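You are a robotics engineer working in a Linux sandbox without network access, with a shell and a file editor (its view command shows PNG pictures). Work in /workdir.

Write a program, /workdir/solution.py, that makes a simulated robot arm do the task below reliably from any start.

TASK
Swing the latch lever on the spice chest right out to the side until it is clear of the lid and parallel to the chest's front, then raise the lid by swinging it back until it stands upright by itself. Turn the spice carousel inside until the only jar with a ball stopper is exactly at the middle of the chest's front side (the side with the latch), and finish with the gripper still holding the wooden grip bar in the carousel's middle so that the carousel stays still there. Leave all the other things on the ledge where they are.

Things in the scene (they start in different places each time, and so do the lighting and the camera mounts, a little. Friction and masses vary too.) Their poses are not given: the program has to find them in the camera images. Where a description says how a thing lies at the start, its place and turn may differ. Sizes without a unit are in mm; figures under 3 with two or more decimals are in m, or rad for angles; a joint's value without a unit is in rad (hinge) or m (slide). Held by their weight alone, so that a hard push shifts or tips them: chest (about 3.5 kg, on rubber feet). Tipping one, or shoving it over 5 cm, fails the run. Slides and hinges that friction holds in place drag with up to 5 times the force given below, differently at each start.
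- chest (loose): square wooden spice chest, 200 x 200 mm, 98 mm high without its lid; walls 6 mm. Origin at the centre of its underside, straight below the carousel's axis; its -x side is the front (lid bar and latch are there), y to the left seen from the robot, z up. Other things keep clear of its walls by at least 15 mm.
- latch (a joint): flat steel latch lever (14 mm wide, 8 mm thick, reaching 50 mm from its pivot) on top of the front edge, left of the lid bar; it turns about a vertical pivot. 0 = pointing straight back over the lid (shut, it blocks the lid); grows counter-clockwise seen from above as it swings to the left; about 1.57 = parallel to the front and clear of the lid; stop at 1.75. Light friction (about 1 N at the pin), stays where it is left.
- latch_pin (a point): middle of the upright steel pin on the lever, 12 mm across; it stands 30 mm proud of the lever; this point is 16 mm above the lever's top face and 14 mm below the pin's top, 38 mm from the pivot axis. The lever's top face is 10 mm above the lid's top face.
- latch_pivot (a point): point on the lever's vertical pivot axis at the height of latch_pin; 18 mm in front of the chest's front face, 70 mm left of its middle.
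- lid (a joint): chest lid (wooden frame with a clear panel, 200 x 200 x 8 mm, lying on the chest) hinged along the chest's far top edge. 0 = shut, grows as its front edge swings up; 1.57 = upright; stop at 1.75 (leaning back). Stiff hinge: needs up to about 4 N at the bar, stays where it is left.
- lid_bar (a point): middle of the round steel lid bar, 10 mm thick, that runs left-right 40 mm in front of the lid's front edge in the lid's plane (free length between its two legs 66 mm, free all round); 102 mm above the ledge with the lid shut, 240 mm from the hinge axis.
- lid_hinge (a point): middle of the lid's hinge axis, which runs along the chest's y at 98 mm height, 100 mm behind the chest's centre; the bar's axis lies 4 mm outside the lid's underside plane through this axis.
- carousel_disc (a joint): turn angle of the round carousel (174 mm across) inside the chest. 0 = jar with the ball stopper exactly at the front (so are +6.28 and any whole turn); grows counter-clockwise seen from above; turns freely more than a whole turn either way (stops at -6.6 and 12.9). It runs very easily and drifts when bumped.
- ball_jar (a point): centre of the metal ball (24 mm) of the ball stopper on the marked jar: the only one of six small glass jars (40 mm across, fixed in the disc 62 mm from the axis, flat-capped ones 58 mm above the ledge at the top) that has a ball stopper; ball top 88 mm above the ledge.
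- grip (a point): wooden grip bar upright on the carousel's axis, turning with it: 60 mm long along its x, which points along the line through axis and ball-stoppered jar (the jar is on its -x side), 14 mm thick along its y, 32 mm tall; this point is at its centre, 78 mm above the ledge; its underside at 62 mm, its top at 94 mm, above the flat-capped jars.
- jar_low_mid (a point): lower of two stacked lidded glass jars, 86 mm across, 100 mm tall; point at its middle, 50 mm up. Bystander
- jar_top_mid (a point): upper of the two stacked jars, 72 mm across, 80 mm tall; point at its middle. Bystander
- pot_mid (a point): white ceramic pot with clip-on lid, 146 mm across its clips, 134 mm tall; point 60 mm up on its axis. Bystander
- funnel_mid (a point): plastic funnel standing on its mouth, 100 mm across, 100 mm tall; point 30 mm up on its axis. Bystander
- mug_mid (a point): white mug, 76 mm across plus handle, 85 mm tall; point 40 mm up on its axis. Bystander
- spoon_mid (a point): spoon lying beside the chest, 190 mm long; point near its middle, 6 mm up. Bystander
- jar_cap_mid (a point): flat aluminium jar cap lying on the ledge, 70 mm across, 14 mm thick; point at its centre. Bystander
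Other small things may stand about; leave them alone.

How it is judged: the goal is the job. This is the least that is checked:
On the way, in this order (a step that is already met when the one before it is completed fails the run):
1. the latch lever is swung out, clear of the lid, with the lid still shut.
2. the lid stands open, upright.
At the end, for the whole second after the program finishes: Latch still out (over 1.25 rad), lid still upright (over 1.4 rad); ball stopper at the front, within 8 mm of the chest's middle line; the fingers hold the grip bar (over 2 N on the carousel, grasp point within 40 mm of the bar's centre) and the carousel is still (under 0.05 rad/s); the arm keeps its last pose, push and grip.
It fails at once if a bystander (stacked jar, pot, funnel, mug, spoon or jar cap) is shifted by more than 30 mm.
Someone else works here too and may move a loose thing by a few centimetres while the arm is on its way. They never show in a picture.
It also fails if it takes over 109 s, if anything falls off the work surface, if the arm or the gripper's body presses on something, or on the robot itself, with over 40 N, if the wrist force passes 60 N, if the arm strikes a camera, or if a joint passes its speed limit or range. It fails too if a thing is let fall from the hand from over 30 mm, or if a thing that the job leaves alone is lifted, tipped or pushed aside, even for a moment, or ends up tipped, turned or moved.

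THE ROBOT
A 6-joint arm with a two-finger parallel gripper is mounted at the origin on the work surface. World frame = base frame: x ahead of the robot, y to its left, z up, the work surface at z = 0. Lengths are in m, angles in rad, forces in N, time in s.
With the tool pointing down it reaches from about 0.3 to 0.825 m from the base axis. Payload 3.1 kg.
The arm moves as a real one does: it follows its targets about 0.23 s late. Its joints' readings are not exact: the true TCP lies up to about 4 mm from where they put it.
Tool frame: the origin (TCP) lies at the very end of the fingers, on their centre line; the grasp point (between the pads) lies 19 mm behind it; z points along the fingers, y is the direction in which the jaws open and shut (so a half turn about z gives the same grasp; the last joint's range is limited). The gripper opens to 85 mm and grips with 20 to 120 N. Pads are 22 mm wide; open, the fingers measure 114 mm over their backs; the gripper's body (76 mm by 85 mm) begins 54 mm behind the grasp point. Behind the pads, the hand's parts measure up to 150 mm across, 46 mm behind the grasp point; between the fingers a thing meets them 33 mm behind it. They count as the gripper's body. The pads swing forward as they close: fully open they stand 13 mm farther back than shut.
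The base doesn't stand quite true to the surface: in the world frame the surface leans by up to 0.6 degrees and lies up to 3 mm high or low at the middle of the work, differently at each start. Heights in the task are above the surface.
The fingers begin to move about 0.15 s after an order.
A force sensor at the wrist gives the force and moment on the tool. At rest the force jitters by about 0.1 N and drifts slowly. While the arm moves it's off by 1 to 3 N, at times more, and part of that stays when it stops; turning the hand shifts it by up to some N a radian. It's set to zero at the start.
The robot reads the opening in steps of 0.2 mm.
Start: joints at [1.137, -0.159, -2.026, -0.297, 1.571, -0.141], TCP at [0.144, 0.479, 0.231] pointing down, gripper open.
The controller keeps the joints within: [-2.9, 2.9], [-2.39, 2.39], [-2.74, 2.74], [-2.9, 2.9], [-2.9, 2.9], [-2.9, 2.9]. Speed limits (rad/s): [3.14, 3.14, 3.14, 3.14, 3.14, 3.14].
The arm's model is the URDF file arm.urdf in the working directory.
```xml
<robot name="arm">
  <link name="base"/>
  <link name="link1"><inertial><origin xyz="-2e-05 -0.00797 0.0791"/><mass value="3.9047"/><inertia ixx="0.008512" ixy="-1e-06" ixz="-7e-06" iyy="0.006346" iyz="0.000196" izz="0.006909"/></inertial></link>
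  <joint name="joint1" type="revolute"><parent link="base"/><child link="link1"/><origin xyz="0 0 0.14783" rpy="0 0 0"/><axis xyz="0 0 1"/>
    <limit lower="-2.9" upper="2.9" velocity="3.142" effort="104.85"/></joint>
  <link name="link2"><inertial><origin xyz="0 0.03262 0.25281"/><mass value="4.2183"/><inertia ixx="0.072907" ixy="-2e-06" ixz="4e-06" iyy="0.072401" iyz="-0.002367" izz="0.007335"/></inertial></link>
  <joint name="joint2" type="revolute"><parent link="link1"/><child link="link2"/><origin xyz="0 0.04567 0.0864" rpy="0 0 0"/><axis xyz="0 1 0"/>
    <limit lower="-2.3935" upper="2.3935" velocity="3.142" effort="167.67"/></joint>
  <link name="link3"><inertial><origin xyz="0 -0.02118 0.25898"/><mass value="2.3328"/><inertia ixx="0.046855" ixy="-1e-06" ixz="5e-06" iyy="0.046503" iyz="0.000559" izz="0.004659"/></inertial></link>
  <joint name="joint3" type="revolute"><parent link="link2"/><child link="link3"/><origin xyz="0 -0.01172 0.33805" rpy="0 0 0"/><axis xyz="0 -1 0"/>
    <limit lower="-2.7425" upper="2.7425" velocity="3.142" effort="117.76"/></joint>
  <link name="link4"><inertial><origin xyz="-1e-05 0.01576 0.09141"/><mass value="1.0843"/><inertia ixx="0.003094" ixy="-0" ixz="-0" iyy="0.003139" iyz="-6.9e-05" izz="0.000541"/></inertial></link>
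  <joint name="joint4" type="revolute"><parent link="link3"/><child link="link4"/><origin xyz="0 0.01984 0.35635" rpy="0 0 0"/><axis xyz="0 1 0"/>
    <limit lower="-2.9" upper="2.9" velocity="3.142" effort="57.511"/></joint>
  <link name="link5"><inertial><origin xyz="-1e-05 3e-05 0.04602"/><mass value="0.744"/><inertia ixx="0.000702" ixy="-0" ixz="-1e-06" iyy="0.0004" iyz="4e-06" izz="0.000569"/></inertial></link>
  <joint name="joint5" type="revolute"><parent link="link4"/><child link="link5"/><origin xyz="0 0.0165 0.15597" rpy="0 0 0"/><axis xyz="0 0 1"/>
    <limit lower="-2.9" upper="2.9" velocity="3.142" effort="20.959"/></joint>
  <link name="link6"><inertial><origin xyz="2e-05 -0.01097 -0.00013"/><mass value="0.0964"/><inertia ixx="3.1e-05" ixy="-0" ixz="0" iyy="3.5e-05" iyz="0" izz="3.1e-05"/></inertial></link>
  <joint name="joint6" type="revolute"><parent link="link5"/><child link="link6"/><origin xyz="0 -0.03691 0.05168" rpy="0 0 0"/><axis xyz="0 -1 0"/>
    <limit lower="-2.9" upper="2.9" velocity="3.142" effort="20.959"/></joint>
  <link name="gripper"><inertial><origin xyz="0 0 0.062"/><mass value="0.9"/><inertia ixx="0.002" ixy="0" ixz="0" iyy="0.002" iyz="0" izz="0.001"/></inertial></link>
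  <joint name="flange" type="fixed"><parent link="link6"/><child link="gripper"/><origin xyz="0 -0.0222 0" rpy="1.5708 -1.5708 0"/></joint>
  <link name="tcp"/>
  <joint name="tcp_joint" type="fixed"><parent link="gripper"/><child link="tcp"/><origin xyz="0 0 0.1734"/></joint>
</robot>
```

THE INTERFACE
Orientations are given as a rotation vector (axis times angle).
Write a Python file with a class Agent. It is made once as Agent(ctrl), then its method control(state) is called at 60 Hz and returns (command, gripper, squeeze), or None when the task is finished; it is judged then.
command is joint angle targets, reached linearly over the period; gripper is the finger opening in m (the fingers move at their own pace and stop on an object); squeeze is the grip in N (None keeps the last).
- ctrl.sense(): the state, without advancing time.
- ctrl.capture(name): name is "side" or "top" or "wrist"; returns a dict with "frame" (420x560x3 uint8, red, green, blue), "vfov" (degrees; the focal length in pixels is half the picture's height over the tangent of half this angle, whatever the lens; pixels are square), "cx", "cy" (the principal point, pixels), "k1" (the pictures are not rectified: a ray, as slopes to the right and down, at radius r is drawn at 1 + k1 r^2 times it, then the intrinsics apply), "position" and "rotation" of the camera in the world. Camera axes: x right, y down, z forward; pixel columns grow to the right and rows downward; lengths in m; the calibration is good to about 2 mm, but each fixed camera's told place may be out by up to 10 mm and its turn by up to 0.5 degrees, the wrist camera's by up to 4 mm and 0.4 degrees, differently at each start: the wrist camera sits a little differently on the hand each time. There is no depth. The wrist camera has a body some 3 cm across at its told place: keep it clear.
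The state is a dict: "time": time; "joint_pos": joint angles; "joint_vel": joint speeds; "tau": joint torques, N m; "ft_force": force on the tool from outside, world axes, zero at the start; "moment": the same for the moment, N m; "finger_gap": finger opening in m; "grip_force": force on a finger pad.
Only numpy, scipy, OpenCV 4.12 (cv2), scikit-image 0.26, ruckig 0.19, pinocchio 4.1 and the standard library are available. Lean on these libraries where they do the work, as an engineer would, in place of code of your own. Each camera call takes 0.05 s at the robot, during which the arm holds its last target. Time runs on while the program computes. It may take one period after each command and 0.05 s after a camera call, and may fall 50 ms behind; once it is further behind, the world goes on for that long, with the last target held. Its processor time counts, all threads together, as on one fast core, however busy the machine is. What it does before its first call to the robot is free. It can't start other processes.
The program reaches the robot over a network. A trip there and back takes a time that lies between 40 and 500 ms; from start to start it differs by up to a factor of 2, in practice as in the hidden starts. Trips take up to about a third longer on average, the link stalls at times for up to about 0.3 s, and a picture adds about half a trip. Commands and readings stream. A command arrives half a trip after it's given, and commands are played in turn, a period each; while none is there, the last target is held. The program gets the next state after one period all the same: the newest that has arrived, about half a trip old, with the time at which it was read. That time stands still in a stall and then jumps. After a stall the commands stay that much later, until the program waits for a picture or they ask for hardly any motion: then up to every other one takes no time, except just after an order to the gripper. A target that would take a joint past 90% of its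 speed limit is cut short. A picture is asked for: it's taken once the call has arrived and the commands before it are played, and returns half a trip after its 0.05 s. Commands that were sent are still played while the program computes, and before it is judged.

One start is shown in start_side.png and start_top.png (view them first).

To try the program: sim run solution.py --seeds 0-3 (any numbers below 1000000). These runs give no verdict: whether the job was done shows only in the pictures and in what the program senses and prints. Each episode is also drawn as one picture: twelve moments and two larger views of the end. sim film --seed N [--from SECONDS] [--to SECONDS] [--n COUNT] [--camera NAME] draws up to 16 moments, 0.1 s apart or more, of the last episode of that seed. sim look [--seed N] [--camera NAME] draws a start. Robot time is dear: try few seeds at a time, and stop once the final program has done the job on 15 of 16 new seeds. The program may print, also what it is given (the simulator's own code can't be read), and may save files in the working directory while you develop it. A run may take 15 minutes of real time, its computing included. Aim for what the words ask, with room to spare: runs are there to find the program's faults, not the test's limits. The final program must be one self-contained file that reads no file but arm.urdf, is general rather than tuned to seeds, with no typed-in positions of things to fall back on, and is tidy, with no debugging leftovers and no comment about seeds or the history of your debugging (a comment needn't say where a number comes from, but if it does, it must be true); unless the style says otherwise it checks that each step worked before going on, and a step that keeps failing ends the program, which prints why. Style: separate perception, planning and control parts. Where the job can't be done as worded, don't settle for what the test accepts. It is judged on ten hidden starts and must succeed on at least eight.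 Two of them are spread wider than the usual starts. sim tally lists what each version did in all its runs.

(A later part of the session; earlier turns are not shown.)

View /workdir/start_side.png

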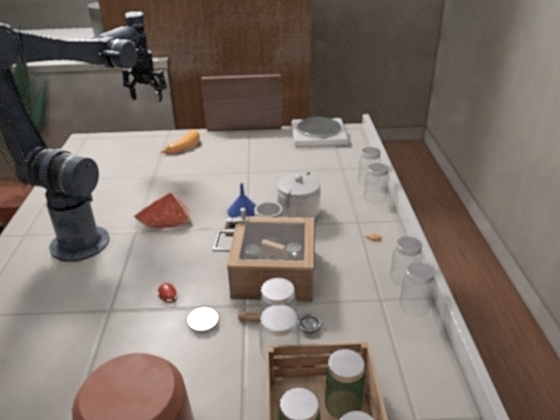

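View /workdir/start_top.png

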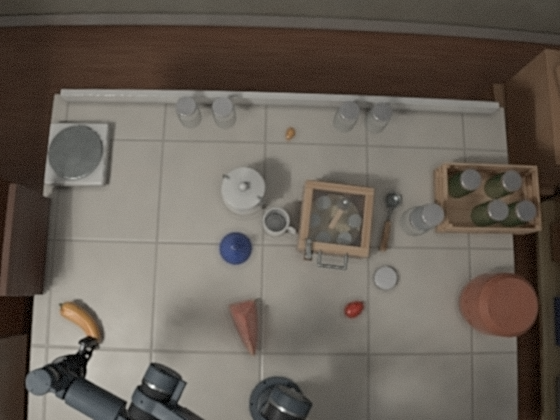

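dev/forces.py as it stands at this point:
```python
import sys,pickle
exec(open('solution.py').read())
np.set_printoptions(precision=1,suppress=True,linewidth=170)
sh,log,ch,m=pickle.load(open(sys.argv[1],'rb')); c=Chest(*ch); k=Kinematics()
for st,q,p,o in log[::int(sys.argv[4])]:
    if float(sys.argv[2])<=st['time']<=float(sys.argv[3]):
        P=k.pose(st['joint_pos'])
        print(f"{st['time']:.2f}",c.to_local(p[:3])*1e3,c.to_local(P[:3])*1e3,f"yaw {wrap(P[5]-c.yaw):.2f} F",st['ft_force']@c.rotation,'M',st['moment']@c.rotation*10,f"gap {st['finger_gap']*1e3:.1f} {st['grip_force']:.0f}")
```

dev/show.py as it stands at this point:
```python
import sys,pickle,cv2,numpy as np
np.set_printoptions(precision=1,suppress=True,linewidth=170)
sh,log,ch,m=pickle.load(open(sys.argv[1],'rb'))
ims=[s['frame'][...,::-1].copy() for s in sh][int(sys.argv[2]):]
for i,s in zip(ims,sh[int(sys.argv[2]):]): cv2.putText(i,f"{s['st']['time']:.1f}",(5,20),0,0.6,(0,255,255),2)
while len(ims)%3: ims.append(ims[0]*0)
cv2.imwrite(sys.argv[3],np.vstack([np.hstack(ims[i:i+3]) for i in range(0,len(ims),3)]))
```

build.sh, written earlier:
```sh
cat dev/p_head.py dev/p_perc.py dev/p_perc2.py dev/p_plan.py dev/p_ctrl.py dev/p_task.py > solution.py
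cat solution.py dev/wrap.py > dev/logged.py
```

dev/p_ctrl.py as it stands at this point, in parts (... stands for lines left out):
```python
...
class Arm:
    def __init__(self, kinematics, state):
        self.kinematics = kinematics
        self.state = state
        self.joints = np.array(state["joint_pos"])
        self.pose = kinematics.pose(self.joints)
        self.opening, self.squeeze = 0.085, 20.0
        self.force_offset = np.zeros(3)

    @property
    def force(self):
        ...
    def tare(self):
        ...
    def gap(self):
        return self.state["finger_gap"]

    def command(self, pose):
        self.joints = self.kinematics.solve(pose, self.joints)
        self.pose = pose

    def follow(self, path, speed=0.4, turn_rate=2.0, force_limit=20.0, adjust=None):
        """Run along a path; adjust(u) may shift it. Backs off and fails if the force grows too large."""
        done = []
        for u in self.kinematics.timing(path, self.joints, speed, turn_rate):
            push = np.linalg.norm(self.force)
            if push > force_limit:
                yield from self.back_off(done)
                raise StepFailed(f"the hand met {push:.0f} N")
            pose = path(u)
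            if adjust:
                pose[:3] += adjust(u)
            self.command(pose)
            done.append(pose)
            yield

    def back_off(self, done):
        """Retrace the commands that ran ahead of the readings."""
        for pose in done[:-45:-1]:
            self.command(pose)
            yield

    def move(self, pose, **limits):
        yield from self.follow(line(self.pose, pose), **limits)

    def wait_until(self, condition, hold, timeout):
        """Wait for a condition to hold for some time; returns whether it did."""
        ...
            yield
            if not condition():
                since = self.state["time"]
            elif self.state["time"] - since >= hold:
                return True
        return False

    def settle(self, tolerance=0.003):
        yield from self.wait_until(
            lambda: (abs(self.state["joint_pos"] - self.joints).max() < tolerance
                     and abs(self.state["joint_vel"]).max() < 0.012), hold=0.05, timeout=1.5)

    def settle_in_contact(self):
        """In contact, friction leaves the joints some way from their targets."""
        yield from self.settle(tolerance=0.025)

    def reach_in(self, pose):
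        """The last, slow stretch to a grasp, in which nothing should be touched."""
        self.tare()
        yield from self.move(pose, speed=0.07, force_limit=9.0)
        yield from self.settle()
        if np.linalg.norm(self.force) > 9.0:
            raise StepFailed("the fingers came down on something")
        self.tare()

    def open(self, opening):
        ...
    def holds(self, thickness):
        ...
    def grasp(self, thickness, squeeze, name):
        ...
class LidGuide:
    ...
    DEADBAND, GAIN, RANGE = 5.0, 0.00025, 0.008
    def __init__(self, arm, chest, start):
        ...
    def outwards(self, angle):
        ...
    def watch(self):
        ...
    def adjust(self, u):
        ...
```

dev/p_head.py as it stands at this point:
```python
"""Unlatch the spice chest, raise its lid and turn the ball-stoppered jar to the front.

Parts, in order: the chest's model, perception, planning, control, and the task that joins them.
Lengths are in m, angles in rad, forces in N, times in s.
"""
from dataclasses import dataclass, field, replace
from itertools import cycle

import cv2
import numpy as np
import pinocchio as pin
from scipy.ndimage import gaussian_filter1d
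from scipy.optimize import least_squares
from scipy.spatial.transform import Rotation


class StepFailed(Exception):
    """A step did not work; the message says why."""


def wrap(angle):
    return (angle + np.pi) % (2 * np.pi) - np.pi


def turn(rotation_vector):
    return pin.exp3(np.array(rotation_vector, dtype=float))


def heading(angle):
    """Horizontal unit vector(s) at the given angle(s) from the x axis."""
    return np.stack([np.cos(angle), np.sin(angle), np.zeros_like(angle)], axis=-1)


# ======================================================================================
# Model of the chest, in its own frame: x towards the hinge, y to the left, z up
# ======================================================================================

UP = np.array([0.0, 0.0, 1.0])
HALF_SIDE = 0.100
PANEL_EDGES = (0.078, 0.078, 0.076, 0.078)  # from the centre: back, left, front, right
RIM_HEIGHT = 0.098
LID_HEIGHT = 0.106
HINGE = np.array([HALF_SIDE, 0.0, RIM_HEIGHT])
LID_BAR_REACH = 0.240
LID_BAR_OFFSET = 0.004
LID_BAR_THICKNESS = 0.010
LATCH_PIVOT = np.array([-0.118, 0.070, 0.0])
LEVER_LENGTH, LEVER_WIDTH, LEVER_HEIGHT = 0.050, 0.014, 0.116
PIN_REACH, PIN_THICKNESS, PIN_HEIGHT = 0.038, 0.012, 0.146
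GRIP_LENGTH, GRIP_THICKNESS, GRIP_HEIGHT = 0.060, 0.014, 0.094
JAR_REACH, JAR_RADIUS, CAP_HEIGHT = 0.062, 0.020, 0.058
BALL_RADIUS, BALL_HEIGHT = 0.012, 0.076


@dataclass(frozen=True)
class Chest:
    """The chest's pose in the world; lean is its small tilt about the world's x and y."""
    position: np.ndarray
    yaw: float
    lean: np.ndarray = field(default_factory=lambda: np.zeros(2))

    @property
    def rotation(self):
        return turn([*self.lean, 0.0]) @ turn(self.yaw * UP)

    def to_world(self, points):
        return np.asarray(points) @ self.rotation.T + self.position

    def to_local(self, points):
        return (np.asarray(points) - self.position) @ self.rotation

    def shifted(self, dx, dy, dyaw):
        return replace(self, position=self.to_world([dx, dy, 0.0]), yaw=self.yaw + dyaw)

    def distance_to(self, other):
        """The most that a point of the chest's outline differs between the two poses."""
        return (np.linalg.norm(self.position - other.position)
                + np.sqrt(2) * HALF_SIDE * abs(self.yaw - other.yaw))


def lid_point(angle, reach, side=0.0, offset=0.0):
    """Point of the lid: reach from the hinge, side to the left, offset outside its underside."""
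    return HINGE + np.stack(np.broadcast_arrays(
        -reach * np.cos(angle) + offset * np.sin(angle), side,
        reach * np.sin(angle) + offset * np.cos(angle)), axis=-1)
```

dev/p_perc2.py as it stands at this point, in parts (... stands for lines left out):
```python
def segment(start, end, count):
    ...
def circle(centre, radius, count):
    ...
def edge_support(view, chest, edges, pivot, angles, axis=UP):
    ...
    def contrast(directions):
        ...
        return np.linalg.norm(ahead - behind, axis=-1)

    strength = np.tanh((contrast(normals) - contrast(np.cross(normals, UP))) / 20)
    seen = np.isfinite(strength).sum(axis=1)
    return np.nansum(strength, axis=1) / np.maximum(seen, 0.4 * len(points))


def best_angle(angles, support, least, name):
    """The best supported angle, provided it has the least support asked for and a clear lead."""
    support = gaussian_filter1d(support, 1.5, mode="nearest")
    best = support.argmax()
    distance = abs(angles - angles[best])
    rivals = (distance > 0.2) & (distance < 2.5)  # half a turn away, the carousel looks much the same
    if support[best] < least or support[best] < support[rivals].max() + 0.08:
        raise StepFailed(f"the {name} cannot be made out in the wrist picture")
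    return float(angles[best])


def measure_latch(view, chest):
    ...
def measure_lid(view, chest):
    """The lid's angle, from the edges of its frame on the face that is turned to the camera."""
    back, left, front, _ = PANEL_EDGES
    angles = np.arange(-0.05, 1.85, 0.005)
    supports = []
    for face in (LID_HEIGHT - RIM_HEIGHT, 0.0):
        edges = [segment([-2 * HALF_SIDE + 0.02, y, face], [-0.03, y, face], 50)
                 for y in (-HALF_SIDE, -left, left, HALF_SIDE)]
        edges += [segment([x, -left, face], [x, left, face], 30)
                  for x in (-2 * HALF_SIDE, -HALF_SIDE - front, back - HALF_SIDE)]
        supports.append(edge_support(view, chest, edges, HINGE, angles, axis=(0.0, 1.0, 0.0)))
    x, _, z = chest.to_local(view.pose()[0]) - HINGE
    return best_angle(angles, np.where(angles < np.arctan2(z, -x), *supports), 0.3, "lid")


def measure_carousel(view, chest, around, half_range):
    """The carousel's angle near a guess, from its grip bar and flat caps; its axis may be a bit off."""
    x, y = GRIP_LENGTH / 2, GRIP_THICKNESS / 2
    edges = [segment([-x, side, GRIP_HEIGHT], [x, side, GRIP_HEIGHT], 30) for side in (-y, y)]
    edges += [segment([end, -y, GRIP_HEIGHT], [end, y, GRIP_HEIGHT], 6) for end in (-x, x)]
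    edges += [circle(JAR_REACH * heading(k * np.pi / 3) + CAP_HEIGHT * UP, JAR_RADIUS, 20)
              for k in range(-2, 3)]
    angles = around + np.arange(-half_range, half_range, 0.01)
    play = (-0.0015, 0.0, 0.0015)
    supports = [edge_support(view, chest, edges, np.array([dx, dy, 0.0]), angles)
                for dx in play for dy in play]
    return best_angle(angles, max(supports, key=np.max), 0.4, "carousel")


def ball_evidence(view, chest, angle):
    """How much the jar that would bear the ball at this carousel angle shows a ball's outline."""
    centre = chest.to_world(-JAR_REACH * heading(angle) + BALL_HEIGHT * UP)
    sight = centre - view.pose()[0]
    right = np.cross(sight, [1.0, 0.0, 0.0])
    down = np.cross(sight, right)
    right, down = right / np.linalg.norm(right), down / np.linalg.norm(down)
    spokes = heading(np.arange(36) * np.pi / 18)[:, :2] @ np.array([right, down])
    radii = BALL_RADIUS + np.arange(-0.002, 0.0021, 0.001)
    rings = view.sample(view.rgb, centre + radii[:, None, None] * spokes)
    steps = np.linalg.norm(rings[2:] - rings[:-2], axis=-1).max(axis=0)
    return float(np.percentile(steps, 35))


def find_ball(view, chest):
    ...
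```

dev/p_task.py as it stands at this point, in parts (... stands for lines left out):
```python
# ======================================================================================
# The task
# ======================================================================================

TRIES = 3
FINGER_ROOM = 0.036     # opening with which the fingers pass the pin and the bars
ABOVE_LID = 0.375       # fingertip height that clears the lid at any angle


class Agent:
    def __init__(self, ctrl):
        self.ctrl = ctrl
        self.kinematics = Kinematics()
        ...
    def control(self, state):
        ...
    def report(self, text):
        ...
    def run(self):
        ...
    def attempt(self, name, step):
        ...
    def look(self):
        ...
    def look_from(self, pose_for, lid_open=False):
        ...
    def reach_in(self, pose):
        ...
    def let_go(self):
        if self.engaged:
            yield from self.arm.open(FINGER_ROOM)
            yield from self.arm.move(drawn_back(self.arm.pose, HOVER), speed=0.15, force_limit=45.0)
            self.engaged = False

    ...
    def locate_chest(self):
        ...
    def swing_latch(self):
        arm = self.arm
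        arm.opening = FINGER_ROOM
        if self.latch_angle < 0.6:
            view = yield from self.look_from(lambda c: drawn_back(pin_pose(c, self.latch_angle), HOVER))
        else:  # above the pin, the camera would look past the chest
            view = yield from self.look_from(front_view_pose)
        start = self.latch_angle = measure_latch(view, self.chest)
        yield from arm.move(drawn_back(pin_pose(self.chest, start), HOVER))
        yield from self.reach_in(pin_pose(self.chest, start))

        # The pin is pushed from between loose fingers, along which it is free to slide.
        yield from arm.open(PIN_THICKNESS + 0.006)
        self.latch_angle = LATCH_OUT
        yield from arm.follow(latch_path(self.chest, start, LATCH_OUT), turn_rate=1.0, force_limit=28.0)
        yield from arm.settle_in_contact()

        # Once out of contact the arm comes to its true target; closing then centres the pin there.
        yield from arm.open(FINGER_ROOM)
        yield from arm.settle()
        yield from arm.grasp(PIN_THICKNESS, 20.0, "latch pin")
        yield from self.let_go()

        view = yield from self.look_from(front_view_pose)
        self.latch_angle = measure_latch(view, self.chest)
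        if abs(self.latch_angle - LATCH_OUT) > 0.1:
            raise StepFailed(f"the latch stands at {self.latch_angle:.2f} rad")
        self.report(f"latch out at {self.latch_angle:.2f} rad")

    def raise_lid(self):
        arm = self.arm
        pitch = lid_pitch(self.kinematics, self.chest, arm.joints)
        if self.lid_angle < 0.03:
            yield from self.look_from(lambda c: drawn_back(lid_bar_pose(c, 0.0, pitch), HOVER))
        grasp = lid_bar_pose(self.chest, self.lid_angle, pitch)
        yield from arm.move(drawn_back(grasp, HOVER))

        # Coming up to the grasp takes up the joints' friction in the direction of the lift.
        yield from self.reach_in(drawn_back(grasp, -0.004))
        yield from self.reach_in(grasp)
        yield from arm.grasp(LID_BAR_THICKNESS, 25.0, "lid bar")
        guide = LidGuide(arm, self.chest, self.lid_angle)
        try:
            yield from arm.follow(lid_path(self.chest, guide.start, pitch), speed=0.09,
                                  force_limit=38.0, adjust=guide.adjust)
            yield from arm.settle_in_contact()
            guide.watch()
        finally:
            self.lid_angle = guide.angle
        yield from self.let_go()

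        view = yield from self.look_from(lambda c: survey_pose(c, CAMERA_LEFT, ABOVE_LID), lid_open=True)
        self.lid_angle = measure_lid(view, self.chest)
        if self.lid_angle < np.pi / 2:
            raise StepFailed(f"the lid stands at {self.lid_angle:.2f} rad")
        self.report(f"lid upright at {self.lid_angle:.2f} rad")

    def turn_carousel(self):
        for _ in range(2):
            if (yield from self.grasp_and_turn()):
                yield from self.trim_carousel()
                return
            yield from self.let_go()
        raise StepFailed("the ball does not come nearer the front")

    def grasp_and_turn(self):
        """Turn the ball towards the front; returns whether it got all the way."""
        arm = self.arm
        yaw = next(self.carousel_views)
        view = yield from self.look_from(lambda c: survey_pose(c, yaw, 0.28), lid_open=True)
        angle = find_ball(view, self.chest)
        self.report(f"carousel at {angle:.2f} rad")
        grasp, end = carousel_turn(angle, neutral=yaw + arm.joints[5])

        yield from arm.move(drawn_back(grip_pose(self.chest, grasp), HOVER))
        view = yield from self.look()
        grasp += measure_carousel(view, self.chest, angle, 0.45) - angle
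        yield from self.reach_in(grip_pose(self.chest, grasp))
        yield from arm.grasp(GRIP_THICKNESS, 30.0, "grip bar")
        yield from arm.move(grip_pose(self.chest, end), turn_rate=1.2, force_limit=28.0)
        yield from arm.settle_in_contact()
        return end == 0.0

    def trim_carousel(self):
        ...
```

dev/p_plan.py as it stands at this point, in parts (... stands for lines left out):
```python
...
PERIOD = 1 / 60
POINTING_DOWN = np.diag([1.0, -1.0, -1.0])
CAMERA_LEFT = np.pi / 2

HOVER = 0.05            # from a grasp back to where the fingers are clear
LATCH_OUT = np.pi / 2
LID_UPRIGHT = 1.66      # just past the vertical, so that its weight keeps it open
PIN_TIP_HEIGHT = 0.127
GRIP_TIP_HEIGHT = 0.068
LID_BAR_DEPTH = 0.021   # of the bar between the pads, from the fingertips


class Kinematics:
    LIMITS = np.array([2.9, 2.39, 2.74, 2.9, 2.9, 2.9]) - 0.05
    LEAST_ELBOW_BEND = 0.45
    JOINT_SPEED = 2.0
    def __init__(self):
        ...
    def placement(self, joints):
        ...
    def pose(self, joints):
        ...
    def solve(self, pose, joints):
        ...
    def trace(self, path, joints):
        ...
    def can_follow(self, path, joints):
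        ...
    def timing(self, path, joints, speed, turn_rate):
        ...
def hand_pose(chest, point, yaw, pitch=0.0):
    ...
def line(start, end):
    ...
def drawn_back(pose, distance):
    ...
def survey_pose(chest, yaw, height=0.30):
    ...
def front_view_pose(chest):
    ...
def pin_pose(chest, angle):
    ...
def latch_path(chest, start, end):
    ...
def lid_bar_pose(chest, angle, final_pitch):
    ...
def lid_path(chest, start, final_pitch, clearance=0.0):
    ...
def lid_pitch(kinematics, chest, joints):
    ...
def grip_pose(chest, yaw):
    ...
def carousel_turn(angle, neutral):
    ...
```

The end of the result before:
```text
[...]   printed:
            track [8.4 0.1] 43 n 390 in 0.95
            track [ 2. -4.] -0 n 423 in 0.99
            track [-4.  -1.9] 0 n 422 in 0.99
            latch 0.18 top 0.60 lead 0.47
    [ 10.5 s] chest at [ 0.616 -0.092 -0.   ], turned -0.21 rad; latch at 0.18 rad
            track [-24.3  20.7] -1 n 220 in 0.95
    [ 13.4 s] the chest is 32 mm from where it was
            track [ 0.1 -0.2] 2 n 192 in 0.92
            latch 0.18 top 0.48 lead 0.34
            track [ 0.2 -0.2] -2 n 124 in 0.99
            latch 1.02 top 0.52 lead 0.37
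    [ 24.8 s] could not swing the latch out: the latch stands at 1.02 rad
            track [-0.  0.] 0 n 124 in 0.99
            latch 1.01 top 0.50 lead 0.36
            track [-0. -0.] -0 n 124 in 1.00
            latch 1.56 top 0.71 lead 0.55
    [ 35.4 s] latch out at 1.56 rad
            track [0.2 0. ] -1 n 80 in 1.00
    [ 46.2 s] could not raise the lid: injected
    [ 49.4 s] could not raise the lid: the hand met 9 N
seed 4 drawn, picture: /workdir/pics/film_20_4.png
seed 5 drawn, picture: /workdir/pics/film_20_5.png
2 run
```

```bash
cd /workdir; python3 - <<'E'
def sub(f,a,b):
    s=open(f).read(); assert a in s,(f,a); open(f,'w').write(s.replace(a,b))
def between(f,a,b,new):
    s=open(f).read(); i=s.index(a); j=s.index(b,i) if b else len(s); open(f,'w').write(s[:i]+new+s[j:])
between('dev/p_ctrl.py',"    def reach_in","    def open",'''    def reach_in(self, pose, depth):
        """The last stretch to a grasp, where the fingertips are depth past the top of the part.

        The force is read late, so they creep past that top, slowly enough to stop in time.
        """
        self.tare()
        for distance, speed in ((depth + 0.006, 0.08), (depth - 0.008, 0.018), (0.0, 0.04)):
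            yield from self.move(drawn_back(pose, distance), speed=speed, force_limit=8.0)
        yield from self.settle()
        if np.linalg.norm(self.force) > 8.0:
            raise StepFailed("the fingers came down on something")
        self.tare()

''')
between('dev/p_ctrl.py',"    def follow","    def move",'''    def follow(self, path, speed=0.4, turn_rate=2.0, force_limit=20.0, adjust=None):
        """Run along a path; adjust(u) may shift it. Backs off and fails if the force grows too large."""
        for u in self.kinematics.timing(path, self.joints, speed, turn_rate):
            push = np.linalg.norm(self.force)
            if push > force_limit:
                yield from self.back_off()
                raise StepFailed(f"the hand met {push:.0f} N")
            pose = path(u)
            if adjust:
                pose[:3] += adjust(u)
            self.command(pose)
            self.recent.append(pose)
            yield

    def back_off(self):
        """Retrace the commands that ran ahead of the readings."""
        while self.recent:
            self.command(self.recent.pop())
            yield

''')
sub('dev/p_ctrl.py',"        self.force_offset = np.zeros(3)\n","        self.force_offset = np.zeros(3)\n        self.recent = deque(maxlen=45)\n")
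sub('dev/p_ctrl.py',"""    def settle(self, tolerance=0.003):
""","""    def settle(self, tolerance=0.003):
        self.recent.clear()
""")
sub('dev/p_head.py',"from dataclasses","from collections import deque\nfrom dataclasses")
P='dev/p_perc2.py'
sub(P,'''def best_angle''','''def best_edge_support(view, chest, edges, pivot, angles, axis=UP):
    """The same, allowing the pivot to be a little away from where the chest's pose puts it."""
    play = (-0.0015, 0.0, 0.0015)
    return max((edge_support(view, chest, edges, pivot + np.array([dx, dy, 0.0]), angles, axis)
                for dx in play for dy in play), key=np.max)


def best_angle''')
sub(P,"supports.append(edge_support(","supports.append(best_edge_support(")
between(P,"    play = (-0.0015, 0.0, 0.0015)\n    supports","def ball_evidence",'''    return best_angle(angles, best_edge_support(view, chest, edges, np.zeros(3), angles), 0.4, "carousel")


''')
sub(P,"from its grip bar and flat caps; its axis may be a bit off.","from its grip bar and flat caps.")
P='dev/p_task.py'
sub(P,'''    def reach_in(self, pose):
        self.engaged = True
        yield from self.arm.reach_in(pose)''','''    def reach_in(self, pose, depth):
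        self.engaged = True
        yield from self.arm.reach_in(pose, depth)''')
sub(P,"self.reach_in(pin_pose(self.chest, start))","self.reach_in(pin_pose(self.chest, start), PIN_HEIGHT - PIN_TIP_HEIGHT)")
sub(P,"self.reach_in(grip_pose(self.chest, grasp))","self.reach_in(grip_pose(self.chest, grasp), GRIP_HEIGHT - GRIP_TIP_HEIGHT)")
between(P,"    def raise_lid","    def turn_carousel",'''    def raise_lid(self):
        if self.lid_angle > LID_SHUT:  # an earlier try left it part way up
            yield from self.check_lid()
        if self.lid_angle < np.pi / 2:
            yield from self.lift_lid()
            yield from self.check_lid()
        if self.lid_angle < np.pi / 2:
            raise StepFailed(f"the lid stands at {self.lid_angle:.2f} rad")
        self.report(f"lid upright at {self.lid_angle:.2f} rad")

    def lift_lid(self):
        arm = self.arm
        pitch = lid_pitch(self.kinematics, self.chest, arm.joints)
        if self.lid_angle <= LID_SHUT:
            yield from self.look_from(lambda c: drawn_back(lid_bar_pose(c, 0.0, pitch), HOVER))
        grasp = lid_bar_pose(self.chest, self.lid_angle, pitch)
        yield from arm.move(drawn_back(grasp, HOVER))

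        # Coming up to the grasp from beyond takes up the joints' friction in the direction of the lift.
        beyond = 0.004
        yield from self.reach_in(drawn_back(grasp, -beyond), LID_BAR_DEPTH + LID_BAR_THICKNESS / 2 + beyond)
        yield from arm.move(grasp)
        yield from arm.settle()
        yield from arm.grasp(LID_BAR_THICKNESS, 25.0, "lid bar")
        guide = LidGuide(arm, self.chest, self.lid_angle)
        try:
            yield from arm.follow(lid_path(self.chest, guide.start, pitch), speed=0.09,
                                  force_limit=38.0, adjust=guide.adjust)
            yield from arm.settle_in_contact()
            guide.watch()
        finally:
            self.lid_angle = guide.angle
        yield from self.let_go()

    def check_lid(self):
        def above(chest):
            return survey_pose(chest, CAMERA_LEFT, ABOVE_LID)

        if self.lid_angle > 1.4:
            view = yield from self.look_from(above, lid_open=True)
        else:  # the lid hides the rim, by which the open chest is tracked
            yield from self.arm.move(above(self.chest))
            view = yield from self.look()
        self.lid_angle = max(0.0, measure_lid(view, self.chest))

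''')
sub(P,"ABOVE_LID = ","LID_SHUT = 0.02\nABOVE_LID = ")
sub(P,'''        if self.engaged:
            yield from self.arm.open(FINGER_ROOM)''','''        if self.engaged:
            yield from self.arm.open(FINGER_ROOM)''')
E
sh dev/build.sh; cat dev/logged.py > dev/faults.py; cat >> dev/faults.py <<'E'
# injected faults: first lid descent lands 22 mm off (on the bar); the lift is aborted mid-way
_n=[0,0]
_w=LidGuide.watch
def watch(s):
    _w(s)
    if s.angle>0.7 and not _n[1]: _n[1]=1; raise StepFailed('injected')
LidGuide.watch=watch
_ri=Arm.reach_in
def ri(s,pose,depth):
    _n[0]+=1
    if _n[0]==2:
        pose=pose+np.array([0.022,0,0,0,0,0]); yield from s.move(drawn_back(pose,0.05))
    yield from _ri(s,pose,depth)
Arm.reach_in=ri
E
sim run dev/faults.py --seeds 4-5
```

```text
seed 4: ran (96.35 s, 2.42 s of it while the program computed)
  peaks (forces smoothed over 0.04 s; joint_speed as a share of its limit): {'wrist_N': 58.93, 'joint_speed': 0.61}
  printed:
            track [ 9. -3.] 1 n 427 in 0.99
            track [1.  0.7] -0 n 423 in 0.99
            track [ 0.6 -1. ] -0 n 421 in 0.99
            latch 0.28 top 0.57 lead 0.46
    [  9.5 s] chest at [0.602 0.042 0.002], turned -0.25 rad; latch at 0.28 rad
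            track [1.  0.5] 1 n 172 in 0.99
            latch 0.29 top 0.38 lead 0.23
            track [-0.1  0.7] -2 n 126 in 1.00
            latch 1.58 top 0.48 lead 0.35
    [ 23.6 s] latch out at 1.58 rad
            track [0.3 0.3] 0 n 80 in 1.00
    [ 28.3 s] could not raise the lid: the hand met 9 N
            track [0. 0.] 1 n 80 in 1.00
    [ 40.3 s] could not raise the lid: injected
            lid 0.89 top 0.48 lead 0.26
            track [-1.5 -2. ] -3 n 178 in 1.00
            lid 1.67 top 0.65 lead 0.26
    [ 57.3 s] lid upright at 1.67 rad
            track [0.3 0.4] 1 n 179 in 1.00
            carousel 0.40 top 0.69 lead 0.34
            ball 4.2
            ball 65.1
    [ 59.9 s] carousel at -2.74 rad
            carousel -2.74 top 0.69 lead 0.48
    [ 68.4 s] could not turn the carousel: the fingers closed to 17 mm, not on the grip bar
            track [-0.1  0.1] 1 n 178 in 1.00
            carousel 0.40 top 0.66 lead 0.27
            ball 4.0
            ball 35.7
    [ 72.3 s] carousel at -2.74 rad
            carousel -2.73 top 0.70 lead 0.48
    [ 81.5 s] could not turn the carousel: the fingers closed to 17 mm, not on the grip bar
            track [ 0.2 -0.1] -1 n 179 in 1.00
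            carousel 0.40 top 0.68 lead 0.33
            ball 3.8
            ball 64.1
    [ 84.6 s] carousel at -2.74 rad
            carousel -2.74 top 0.69 lead 0.48
    [ 93.1 s] could not turn the carousel: the fingers closed to 17 mm, not on the grip bar
    [ 94.2 s] giving up: 3 tries to turn the carousel failed
    data/r_1799222142.98.pkl
seed 5: stopped at 29.57 s: the force at the wrist passed 60 N (29.57 s, 0.11 s of it while the program computed)
  peaks (forces smoothed over 0.04 s; joint_speed as a share of its limit): {'wrist_N': 60.45, 'joint_speed': 0.6}
  printed:
            track [8.2 1. ] 42 n 428 in 0.90
            track [ 2.  -3.9] 1 n 423 in 0.98
            track [-4.1 -1.9] -0 n 426 in 0.99
            latch 0.17 top 0.52 lead 0.43
    [ 10.4 s] chest at [ 0.596 -0.068 -0.   ], turned -0.21 rad; latch at 0.17 rad
            track [0.6 0.3] 1 n 197 in 0.87
            latch 0.19 top 0.44 lead 0.25
            track [-0.1 -0.1] -2 n 125 in 1.00
            latch 1.57 top 0.73 lead 0.56
    [ 24.9 s] latch out at 1.57 rad
            track [0.2 0.1] -1 n 80 in 1.00
seed 4 drawn, picture: /workdir/pics/film_22_4.png
seed 5 drawn, picture: /workdir/pics/film_22_5.png
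2 run
```

```bash
cd /workdir; python3 dev/forces.py data/r_1799222142.98.pkl 26.3 28.8 5;  python3 dev/forces.py data/r_1799222142.98.pkl 62 69.5 15; python3 dev/show.py data/r_1799222142.98.pkl 9 pics/m.png; sim film --seed 4 --from 65 --to 68.5 --n 8 --camera wrist
```

View /workdir/pics/m.png

```text
26.30 [-117.6    6.9  124.5] [-139.4    1.3  128.2] yaw 1.57 F [-0.2 -0.  -0.4] M [-0.4  0.3  0.1] gap 36.0 0
26.38 [-117.6    6.9  118. ] [-136.5    2.1  126.8] yaw 1.57 F [-1.1 -0.2 -1. ] M [-0.2  0.3 -0. ] gap 36.0 0
26.48 [-117.6    6.9  113.5] [-129.7    4.   127.2] yaw 1.57 F [-0.3 -0.1 -0.3] M [-0.2 -0.1 -0. ] gap 36.0 0
26.56 [-117.6    6.9  113.1] [-124.7    5.3  126.9] yaw 1.57 F [ 0.6 -0.1 -0.6] M [-0.2 -0.3 -0. ] gap 36.0 0
26.64 [-117.6    6.9  113. ] [-121.4    6.3  126.4] yaw 1.57 F [ 0.2  0.  -0.1] M [-0.1 -0.2  0.1] gap 36.0 0
26.73 [-117.6    6.9  112.8] [-119.4    6.8  123.7] yaw 1.57 F [-0.  -0.  -0.2] M [-0.1  0.   0.1] gap 36.0 0
26.82 [-117.6    6.9  112.3] [-117.6    7.3  120.9] yaw 1.57 F [ 0.3  0.1 -0.5] M [-0.1 -0.1 -0. ] gap 36.0 0
26.88 [-117.6    6.9  111.6] [-116.3    7.6  119.3] yaw 1.57 F [-0.1  0.2 -0.2] M [-0.1 -0.1 -0. ] gap 36.0 0
26.98 [-117.6    6.9  110.6] [-115.3    7.9  117.8] yaw 1.57 F [0.1 0.1 0.2] M [-0.2 -0.1 -0. ] gap 36.0 0
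27.06 [-117.6    6.9  109.4] [-116.     7.7  115.9] yaw 1.57 F [ 0.1  0.3 -0.1] M [-0.2 -0.1 -0. ] gap 36.0 0
27.15 [-117.6    6.9  108. ] [-116.6    7.6  114.3] yaw 1.57 F [ 0.3  0.4 -0.1] M [-0.1 -0.2  0. ] gap 36.0 0
27.23 [-117.6    6.9  106.5] [-116.9    7.5  113.2] yaw 1.57 F [0.3 0.2 0.1] M [-0.2 -0.1  0. ] gap 36.0 0
27.28 [-117.6    6.9  105. ] [-117.1    7.5  112.4] yaw 1.57 F [0.2 0.2 0. ] M [-0.1 -0.1  0. ] gap 36.0 0
27.39 [-117.6    6.9  103.6] [-117.3    7.4  110.8] yaw 1.57 F [0.4 0.2 0.1] M [-0.2 -0.1  0. ] gap 36.0 0
27.48 [-117.6    6.9  102.2] [-117.4    7.4  109.4] yaw 1.57 F [-0.8 -0.5  3. ] M [-0.7  2.7  0.1] gap 36.0 2
27.54 [-117.6    6.9  102.7] [-117.2    7.5  109.1] yaw 1.57 F [-7.1 -2.6 10.7] M [-5.2 16.8  0.6] gap 36.0 6
27.65 [-117.6    6.9  104.1] [-116.9    7.8  108.7] yaw 1.57 F [-17.8  -8.6  23.9] M [-16.9  39.8   1.9] gap 36.0 12
27.70 [-117.6    6.9  105.6] [-116.7    7.9  108.5] yaw 1.57 F [-23.2 -10.5  30.7] M [-20.8  52.2   2.3] gap 36.0 15
27.80 [-117.6    6.9  107.1] [-116.4    8.1  108.2] yaw 1.57 F [-32.9 -14.7  42.3] M [-28.9  73.4   3.3] gap 36.0 21
27.90 [-117.6    6.9  108.6] [-116.3    8.2  108.1] yaw 1.57 F [-34.9 -16.   44.8] M [-31.3  78.1   3.3] gap 36.0 22
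27.98 [-117.6    6.9  109.9] [-116.3    8.2  108.1] yaw 1.57 F [-35.  -15.9  44.7] M [-31.1  78.2   3.3] gap 36.0 23
28.05 [-117.6    6.9  111. ] [-116.3    8.2  108.1] yaw 1.57 F [-34.9 -16.   44.6] M [-31.3  78.2   3.3] gap 36.0 23
28.14 [-117.6    6.9  111.9] [-116.5    8.2  108.3] yaw 1.57 F [-29.2 -14.   38.1] M [-27.3  65.6   2.8] gap 36.0 19
28.23 [-117.6    6.9  112.5] [-116.8    7.9  108.5] yaw 1.57 F [-18.4  -9.4  29.6] M [-18.1  43.    1.9] gap 36.0 15
28.30 [-117.6    6.9  112.6] [-117.1    7.7  108.7] yaw 1.57 F [-10.6  -6.3  23.3] M [-11.6  26.3   1.2] gap 36.0 12
28.40 [-117.6    6.9  113.6] [-117.4    7.5  108.9] yaw 1.57 F [-1.6 -2.1 14.6] M [-3.6  7.1  0.3] gap 36.0 7
28.46 [-117.6    6.9  118.9] [-117.5    7.4  109.1] yaw 1.57 F [ 1.9 -0.2 10.1] M [-0.  -0.5 -0. ] gap 36.0 5
28.54 [-117.6    6.9  128.9] [-117.8    7.3  109.3] yaw 1.57 F [6.  1.3 5.3] M [ 2.8 -9.6 -0.3] gap 36.0 3
28.64 [-117.6    6.9  141.4] [-118.1    7.2  109.3] yaw 1.57 F [4.7 1.1 5. ] M [ 2.4 -7.8 -0.3] gap 36.0 2
28.73 [-117.6    6.9  152.8] [-119.     6.9  109.3] yaw 1.57 F [3.2 0.7 2.1] M [ 1.4 -4.8 -0.1] gap 36.0 1
28.77 [-117.6    6.9  160.1] [-120.     6.6  109.4] yaw 1.57 F [ 0.5  0.  -0.9] M [-0.2 -0.3 -0. ] gap 36.0 0
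62.07 [ -0.  -0. 118.] [  1.   -3.5 118.9] yaw 0.40 F [-0.4  2.1 -0.6] M [ 0.4  0.  -0.1] gap 36.0 0
62.31 [ -0.  -0. 118.] [  0.2  -0.6 118.3] yaw 0.40 F [-0.1  1.4 -0.5] M [ 0.3  0.  -0.2] gap 36.0 0
62.87 [ -0.  -0. 107.] [ -0.  -0. 118.] yaw 0.40 F [-0.2  1.3 -0.3] M [ 0.2  0.1 -0. ] gap 36.0 0
63.14 [ -0.  -0. 100.] [  0.3   0.1 116.3] yaw 0.40 F [-0.1  1.8  0.4] M [ 0.4  0.1 -0.1] gap 36.0 0
63.40 [-0. -0. 99.] [ -0.3  -0.1 103.8] yaw 0.40 F [-0.1  1.6 -0.5] M [ 0.3  0.1 -0.1] gap 36.0 0
63.65 [-0.  -0.  95.8] [ -0.    0.  100.3] yaw 0.40 F [-0.1  1.7 -0.1] M [ 0.4 -0.1 -0.1] gap 36.0 0
63.90 [-0.  -0.  91.4] [ 0.   0.1 98.1] yaw 0.40 F [-0.   1.6  0.1] M [ 0.2  0.  -0.1] gap 36.0 0
64.15 [-0.  -0.  87.7] [-0.1  0.  94.4] yaw 0.40 F [ 0.1  1.5 -0. ] M [ 0.4 -0.  -0.1] gap 36.0 0
64.38 [-0.  -0.  86.1] [-0.   0.  90.5] yaw 0.40 F [ 0.3  1.8 -0.5] M [ 0.4 -0.  -0.1] gap 36.0 0
64.66 [-0.  -0.  85.6] [-0.1  0.  87.2] yaw 0.40 F [-0.3  2.  -0.6] M [ 0.4  0.  -0.3] gap 36.0 0
64.90 [-0. -0. 79.] [-0.1  0.1 86.1] yaw 0.40 F [ 0.1  1.7 -0.5] M [ 0.5 -0.1 -0.1] gap 36.0 0
65.12 [-0.  -0.  70.1] [ 0.1  0.1 84.4] yaw 0.40 F [-0.1  1.6 -0.2] M [ 0.4 -0.1 -0.1] gap 36.0 0
65.41 [-0. -0. 68.] [-0.1  0.1 75.9] yaw 0.40 F [-0.8  2.1 -0.1] M [ 0.3  0.1 -0.2] gap 36.0 0
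65.65 [-0. -0. 68.] [-0.1  0.1 69.8] yaw 0.40 F [-0.2  1.5 -0.8] M [ 0.3  0.  -0.2] gap 36.0 0
65.89 [-0. -0. 68.] [-0.   0.1 68.3] yaw 0.40 F [-0.3  1.5 -0.5] M [ 0.4  0.1 -0.2] gap 36.0 0
66.14 [-0. -0. 68.] [-0.   0.1 68.1] yaw 0.40 F [-0.1  1.4 -0.3] M [ 0.3  0.  -0.1] gap 36.0 0
66.41 [-0. -0. 68.] [-0.   0.3 68.2] yaw 0.40 F [-2.8  1.5  2.4] M [-0.4  4.9 -0.1] gap 17.1 29
66.65 [-0. -0. 68.] [-0.1  0.3 68.1] yaw 0.40 F [-3.   1.1  2.4] M [-0.8  5.5 -0.1] gap 17.1 29
66.88 [-0. -0. 68.] [-0.1  0.3 68.2] yaw 0.40 F [-3.1  1.2  2.5] M [-0.8  5.4 -0.1] gap 17.1 29
67.15 [-0. -0. 68.] [-0.1  0.3 68.2] yaw 0.40 F [-3.   1.1  2.4] M [-0.8  5.4 -0. ] gap 17.1 29
67.41 [-0. -0. 68.] [-0.   0.3 68.2] yaw 0.40 F [-2.9  1.   2.6] M [-0.8  5.4 -0.1] gap 17.1 29
67.66 [-0. -0. 68.] [-0.   0.3 68.1] yaw 0.40 F [-4.2  0.7  5. ] M [-1.5  7.9 -0.1] gap 17.1 30
67.90 [-0. -0. 68.] [-0.   0.3 68.1] yaw 0.40 F [-4.3  0.9  4.9] M [-1.4  7.9 -0.1] gap 17.1 30
68.15 [-0. -0. 68.] [-0.   0.3 68.1] yaw 0.40 F [-4.3  0.7  4.9] M [-1.5  7.9 -0.1] gap 17.1 30
68.40 [-0. -0. 68.] [-0.   0.3 68.1] yaw 0.40 F [-4.4  0.8  5. ] M [-1.5  8.  -0. ] gap 17.1 30
68.62 [-0. -0. 68.] [-0.   0.3 68.1] yaw 0.40 F [-4.3  0.6  5.1] M [-1.6  7.9 -0.1] gap 17.1 30
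68.90 [-0.  -0.  68.2] [-0.3  0.2 67.3] yaw 0.40 F [-0.4  1.6 -0.7] M [ 0.3  0.1 -0.1] gap 36.0 0
69.15 [-0.  -0.  91.7] [-0.3  0.2 67.3] yaw 0.40 F [-0.2  1.6 -0.5] M [ 0.3  0.  -0.1] gap 36.0 0
69.41 [ -0.   -0.  117.5] [-2.9 -0.4 69.1] yaw 0.40 F [ 0.4  1.7 -0.9] M [ 0.4 -0.1 -0.1] gap 36.0 0
picture: /workdir/pics/part_0_4.png
```

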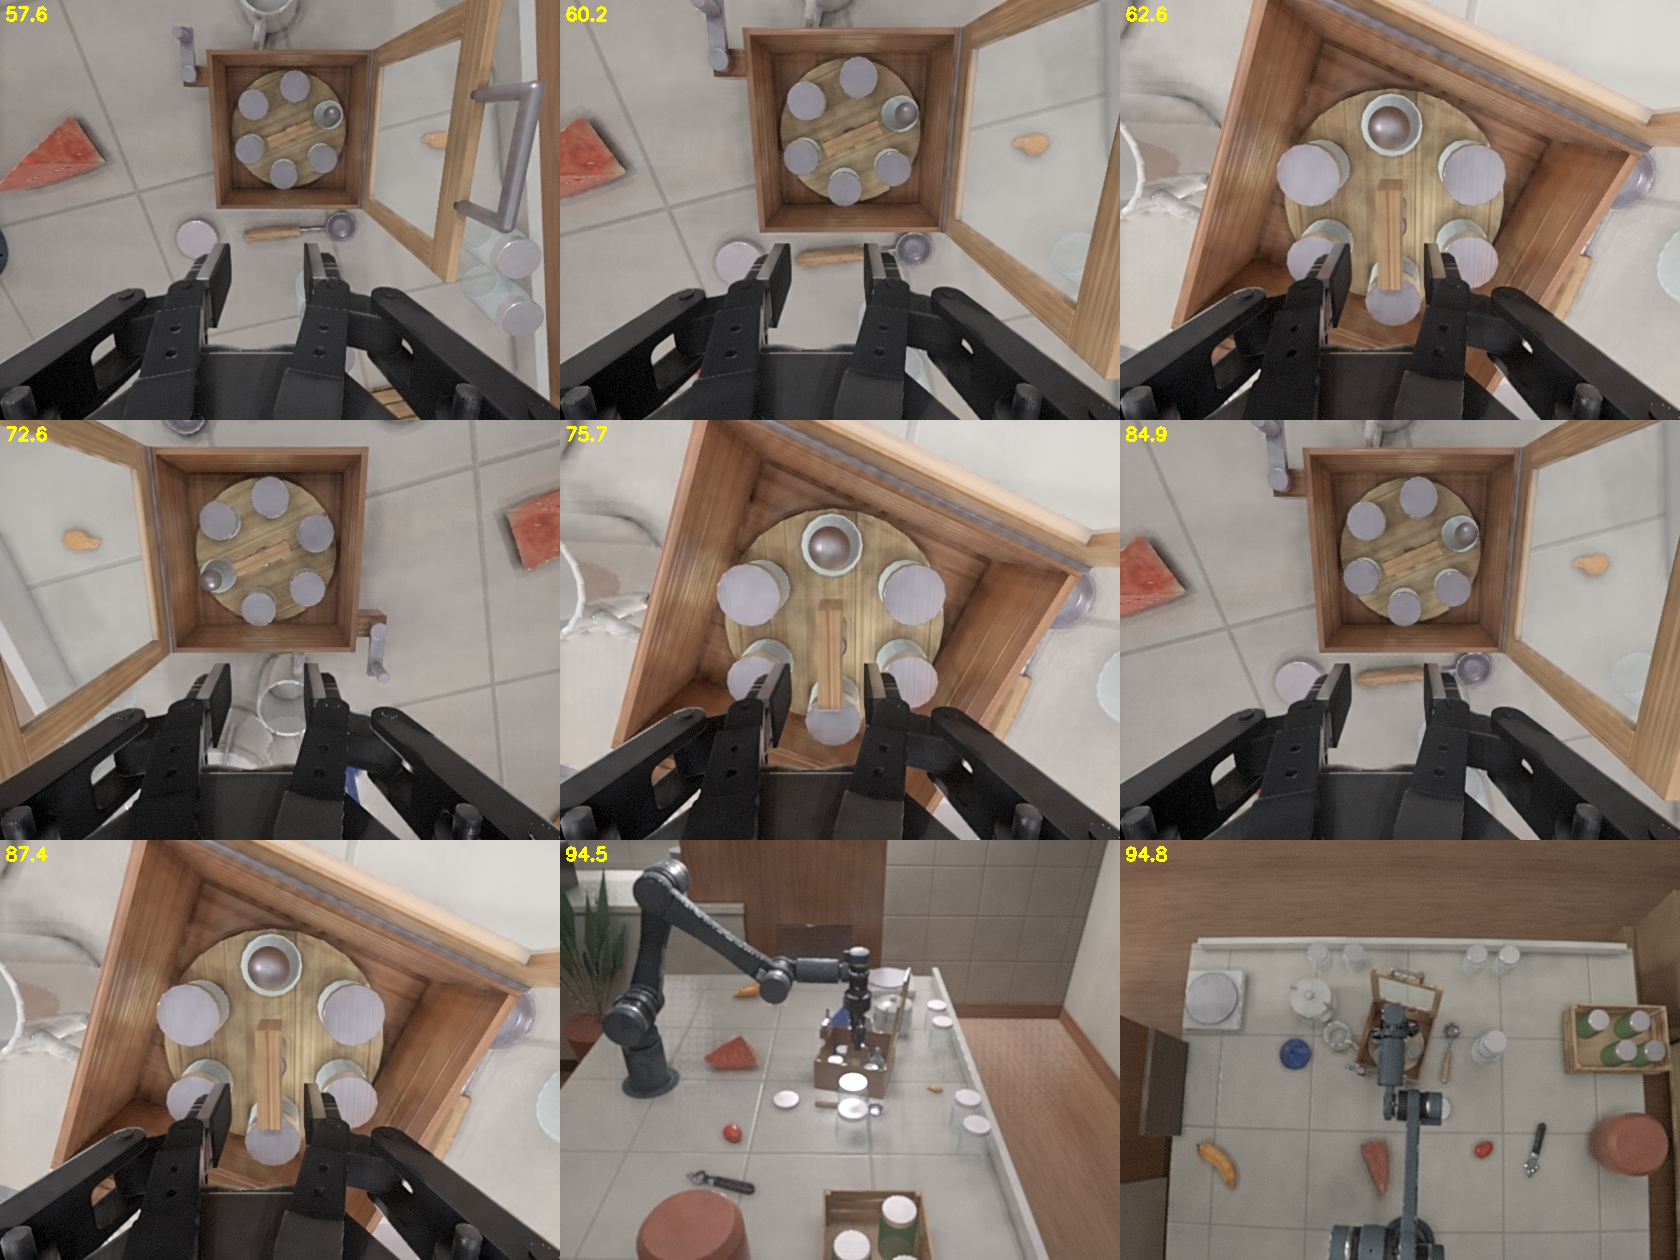

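```bash
cd /workdir; cat > dev/t.py <<'E'
import sys,pickle,glob,cv2,numpy as np
np.set_printoptions(precision=1,suppress=True)
def tips(im):
    m=cv2.morphologyEx((cv2.GaussianBlur(im.max(2),(0,0),0.8)<52).astype(np.uint8),cv2.MORPH_OPEN,np.ones((3,3)))
    m[:225]=0; r=[]
    for lo,hi,f in ((100,230,np.max),(320,450,np.min)):
        top=np.flatnonzero(m[:,lo:hi].sum(1)>3)[0]
        r.append((np.mean([f(np.flatnonzero(m[k,lo:hi]))+lo for k in range(top+8,top+30)]),top))
    return np.array(r)
for f in sorted(glob.glob('data/p0_*')):
    t=tips(pickle.load(open(f,'rb'))['wrist']['frame']); print(t.ravel(),'depth mm',round(318*85.4/(t[1,0]-t[0,0]),1))
for f in sorted(glob.glob('data/r_*')):
    sh,log,ch,m=pickle.load(open(f,'rb')); t=tips(sh[1]['frame']); G=[l[0]['finger_gap'] for l in log]
    print(f,t.ravel(),'depth mm',round(318*85.4/(t[1,0]-t[0,0]),1),'mount',m*1e3,'z',round(ch[0][2]*1e3,1),'gap',G[-1])
E
python3 dev/t.py
```

```text
[168.3 261.  361.3 260. ] depth mm 140.7
[162.8 264.  354.6 264. ] depth mm 141.6
[171.5 265.  363.4 265. ] depth mm 141.5
[171.7 264.  361.  265. ] depth mm 143.5
[171.5 256.  359.3 255. ] depth mm 144.6
[170.  263.  365.4 262. ] depth mm 139.0
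[171.6 252.  361.8 253. ] depth mm 142.8
[166.5 261.  358.4 260. ] depth mm 141.5
data/r_1799221531.83.pkl [172.1 266.  363.2 265. ] depth mm 142.2 mount [-0.2 -2.5  1.4  0.7  1.1  0.3] z 5.2 gap 0.008526
data/r_1799221541.92.pkl [163.6 263.  354.5 265. ] depth mm 142.3 mount [ 2.4 -1.4  0.4  2.   2.6  0.3] z 1.9 gap 0.036018
data/r_1799221796.23.pkl [168.7 260.  361.  260. ] depth mm 141.2 mount [ 0.4 -0.4  0.7 -0.3  1.1  0.5] z 2.0 gap 0.013398
data/r_1799221799.30.pkl [172.3 266.  363.3 265. ] depth mm 142.2 mount [-0.7 -2.4  1.5  1.3  2.8  0.7] z 5.4 gap 0.013398
data/r_1799221799.65.pkl [163.6 263.  354.5 265. ] depth mm 142.3 mount [ 2.2 -1.5  0.3  1.4  3.1  1.8] z 1.8 gap 0.013398
data/r_1799221807.68.pkl [172.3 264.  361.1 266. ] depth mm 143.9 mount [-0.8 -2.3 -0.3  1.3 -1.1 -0.2] z 1.0 gap 0.013398
data/r_1799221986.93.pkl [172.2 255.  358.7 255. ] depth mm 145.6 mount [0.3 0.2 0.7 0.2 1.2 0.3] z 1.7 gap 0.036018
data/r_1799222142.98.pkl [172.2 255.  358.7 255. ] depth mm 145.6 mount [0.4 0.2 0.8 0.3 0.9 0.1] z 1.8 gap 0.036018
```

```bash
cd /workdir; python3 - <<'E'
def sub(f,a,b):
    s=open(f).read(); assert a in s,(f,a); open(f,'w').write(s.replace(a,b))
def between(f,a,b,new):
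    s=open(f).read(); i=s.index(a); j=s.index(b,i) if b else len(s); open(f,'w').write(s[:i]+new+s[j:])
P='dev/p_plan.py'
sub(P,"PIN_TIP_HEIGHT = 0.127","PIN_TIP_HEIGHT = 0.131  # of the fingertips: half way between the lever and the pin's top")
sub(P,"GRIP_TIP_HEIGHT = 0.068","GRIP_TIP_HEIGHT = 0.075  # of the fingertips: clear of the post under the bar, which is wider")
P='dev/p_ctrl.py'
between(P,"    def follow","    def back_off",'''    def run(self, path, timing, force_limit, adjust=None):
        """Run along a path; adjust(u) may shift it. Backs off and fails if the force grows too large."""
        for u in timing:
            push = np.linalg.norm(self.force)
            if push > force_limit:
                yield from self.back_off()
                raise StepFailed(f"the hand met {push:.0f} N")
            pose = path(u)
            if adjust:
                pose[:3] += adjust(u)
            self.command(pose)
            self.recent.append(pose)
            yield

    def follow(self, path, speed=0.4, turn_rate=2.0, force_limit=20.0, adjust=None):
        timing = self.kinematics.timing(path, self.joints, speed, turn_rate)
        yield from self.run(path, timing, force_limit, adjust)

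''')
between(P,"        self.tare()\n        for distance","    def open",'''        limit, creep_speed, creep_length = 6.0, 0.010, 0.016
        above, below = (drawn_back(pose, depth + side * creep_length / 2) for side in (1, -1))
        creep = np.linspace(0, 1, int(creep_length / creep_speed / PERIOD))
        self.tare()
        yield from self.move(above, speed=0.08, force_limit=limit)
        yield from self.run(line(above, below), creep, limit)
        yield from self.move(pose, speed=0.03, force_limit=limit)
        yield from self.settle()
        if np.linalg.norm(self.force) > limit:
            raise StepFailed("the fingers came down on something")
        self.tare()

''')
sub('dev/faults.py',"zzzz","") if 0 else None
E
sed -n '/^# injected/,$p' dev/faults.py > dev/inj.py; sh dev/build.sh; cat dev/logged.py dev/inj.py > dev/faults.py; sim run dev/faults.py --seeds 4-5
```

```text
seed 4: ran (87.72 s, 2.18 s of it while the program computed)
  peaks (forces smoothed over 0.04 s; joint_speed as a share of its limit): {'wrist_N': 40.36, 'joint_speed': 0.62}
  printed:
            track [ 9. -3.] 1 n 427 in 0.99
            track [1.  0.7] -0 n 423 in 0.99
            track [ 0.6 -1. ] -0 n 421 in 0.99
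            latch 0.28 top 0.57 lead 0.46
    [  9.5 s] chest at [0.602 0.042 0.002], turned -0.25 rad; latch at 0.28 rad
            track [1.  0.5] 1 n 183 in 0.97
            latch 0.28 top 0.39 lead 0.26
            track [-0.1  0.7] -2 n 125 in 1.00
            latch 1.58 top 0.47 lead 0.32
    [ 23.6 s] latch out at 1.58 rad
            track [0.3 0.3] 1 n 80 in 1.00
    [ 28.4 s] could not raise the lid: the hand met 8 N
            track [0. 0.] 1 n 80 in 1.00
    [ 40.9 s] could not raise the lid: injected
            lid 0.89 top 0.49 lead 0.23
            track [-1.6 -2. ] -2 n 178 in 1.00
            lid 1.67 top 0.64 lead 0.27
    [ 58.3 s] lid upright at 1.67 rad
            track [0.4 0.4] 1 n 179 in 1.00
            carousel 0.40 top 0.69 lead 0.34
            ball 3.9
            ball 67.2
    [ 60.9 s] carousel at -2.74 rad
            carousel -2.74 top 0.69 lead 0.48
            track [-0.1  0.1] 1 n 178 in 1.00
            carousel -1.17 top 0.81 lead 0.46
            ball 38.0
            ball 2.5
    [ 76.0 s] carousel at -1.17 rad
            carousel -1.17 top 0.83 lead 0.59
            carousel 0.00 top 0.74 lead 0.61
    [ 85.6 s] done: carousel held at 0.00 rad
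    data/r_1799222293.75.pkl
seed 5: ran (51.98 s, 0.92 s of it while the program computed)
  peaks (forces smoothed over 0.04 s; joint_speed as a share of its limit): {'wrist_N': 51.26, 'joint_speed': 0.6}
  printed:
            track [8.2 1. ] 42 n 428 in 0.90
            track [ 2.  -3.9] 1 n 423 in 0.98
            track [-4.1 -1.9] -0 n 426 in 0.99
            latch 0.17 top 0.52 lead 0.43
    [ 10.4 s] chest at [ 0.596 -0.068 -0.   ], turned -0.21 rad; latch at 0.17 rad
            track [0.6 0.3] 2 n 208 in 0.85
            latch 0.19 top 0.49 lead 0.33
            track [-0.1 -0.1] -2 n 125 in 1.00
            latch 1.58 top 0.73 lead 0.56
    [ 25.2 s] latch out at 1.58 rad
            track [0.2 0.1] -1 n 80 in 1.00
    [ 30.5 s] could not raise the lid: the hand met 8 N
            track [-0. -0.] 0 n 80 in 1.00
    [ 43.2 s] could not raise the lid: injected
            lid 0.83 top 0.66 lead 0.48
    [ 49.0 s] could not raise the lid: the hand met 8 N
    [ 49.7 s] giving up: 3 tries to raise the lid failed
    data/r_1799222254.22.pkl
seed 4 drawn, picture: /workdir/pics/film_24_4.png
seed 5 drawn, picture: /workdir/pics/film_24_5.png
2 run
```

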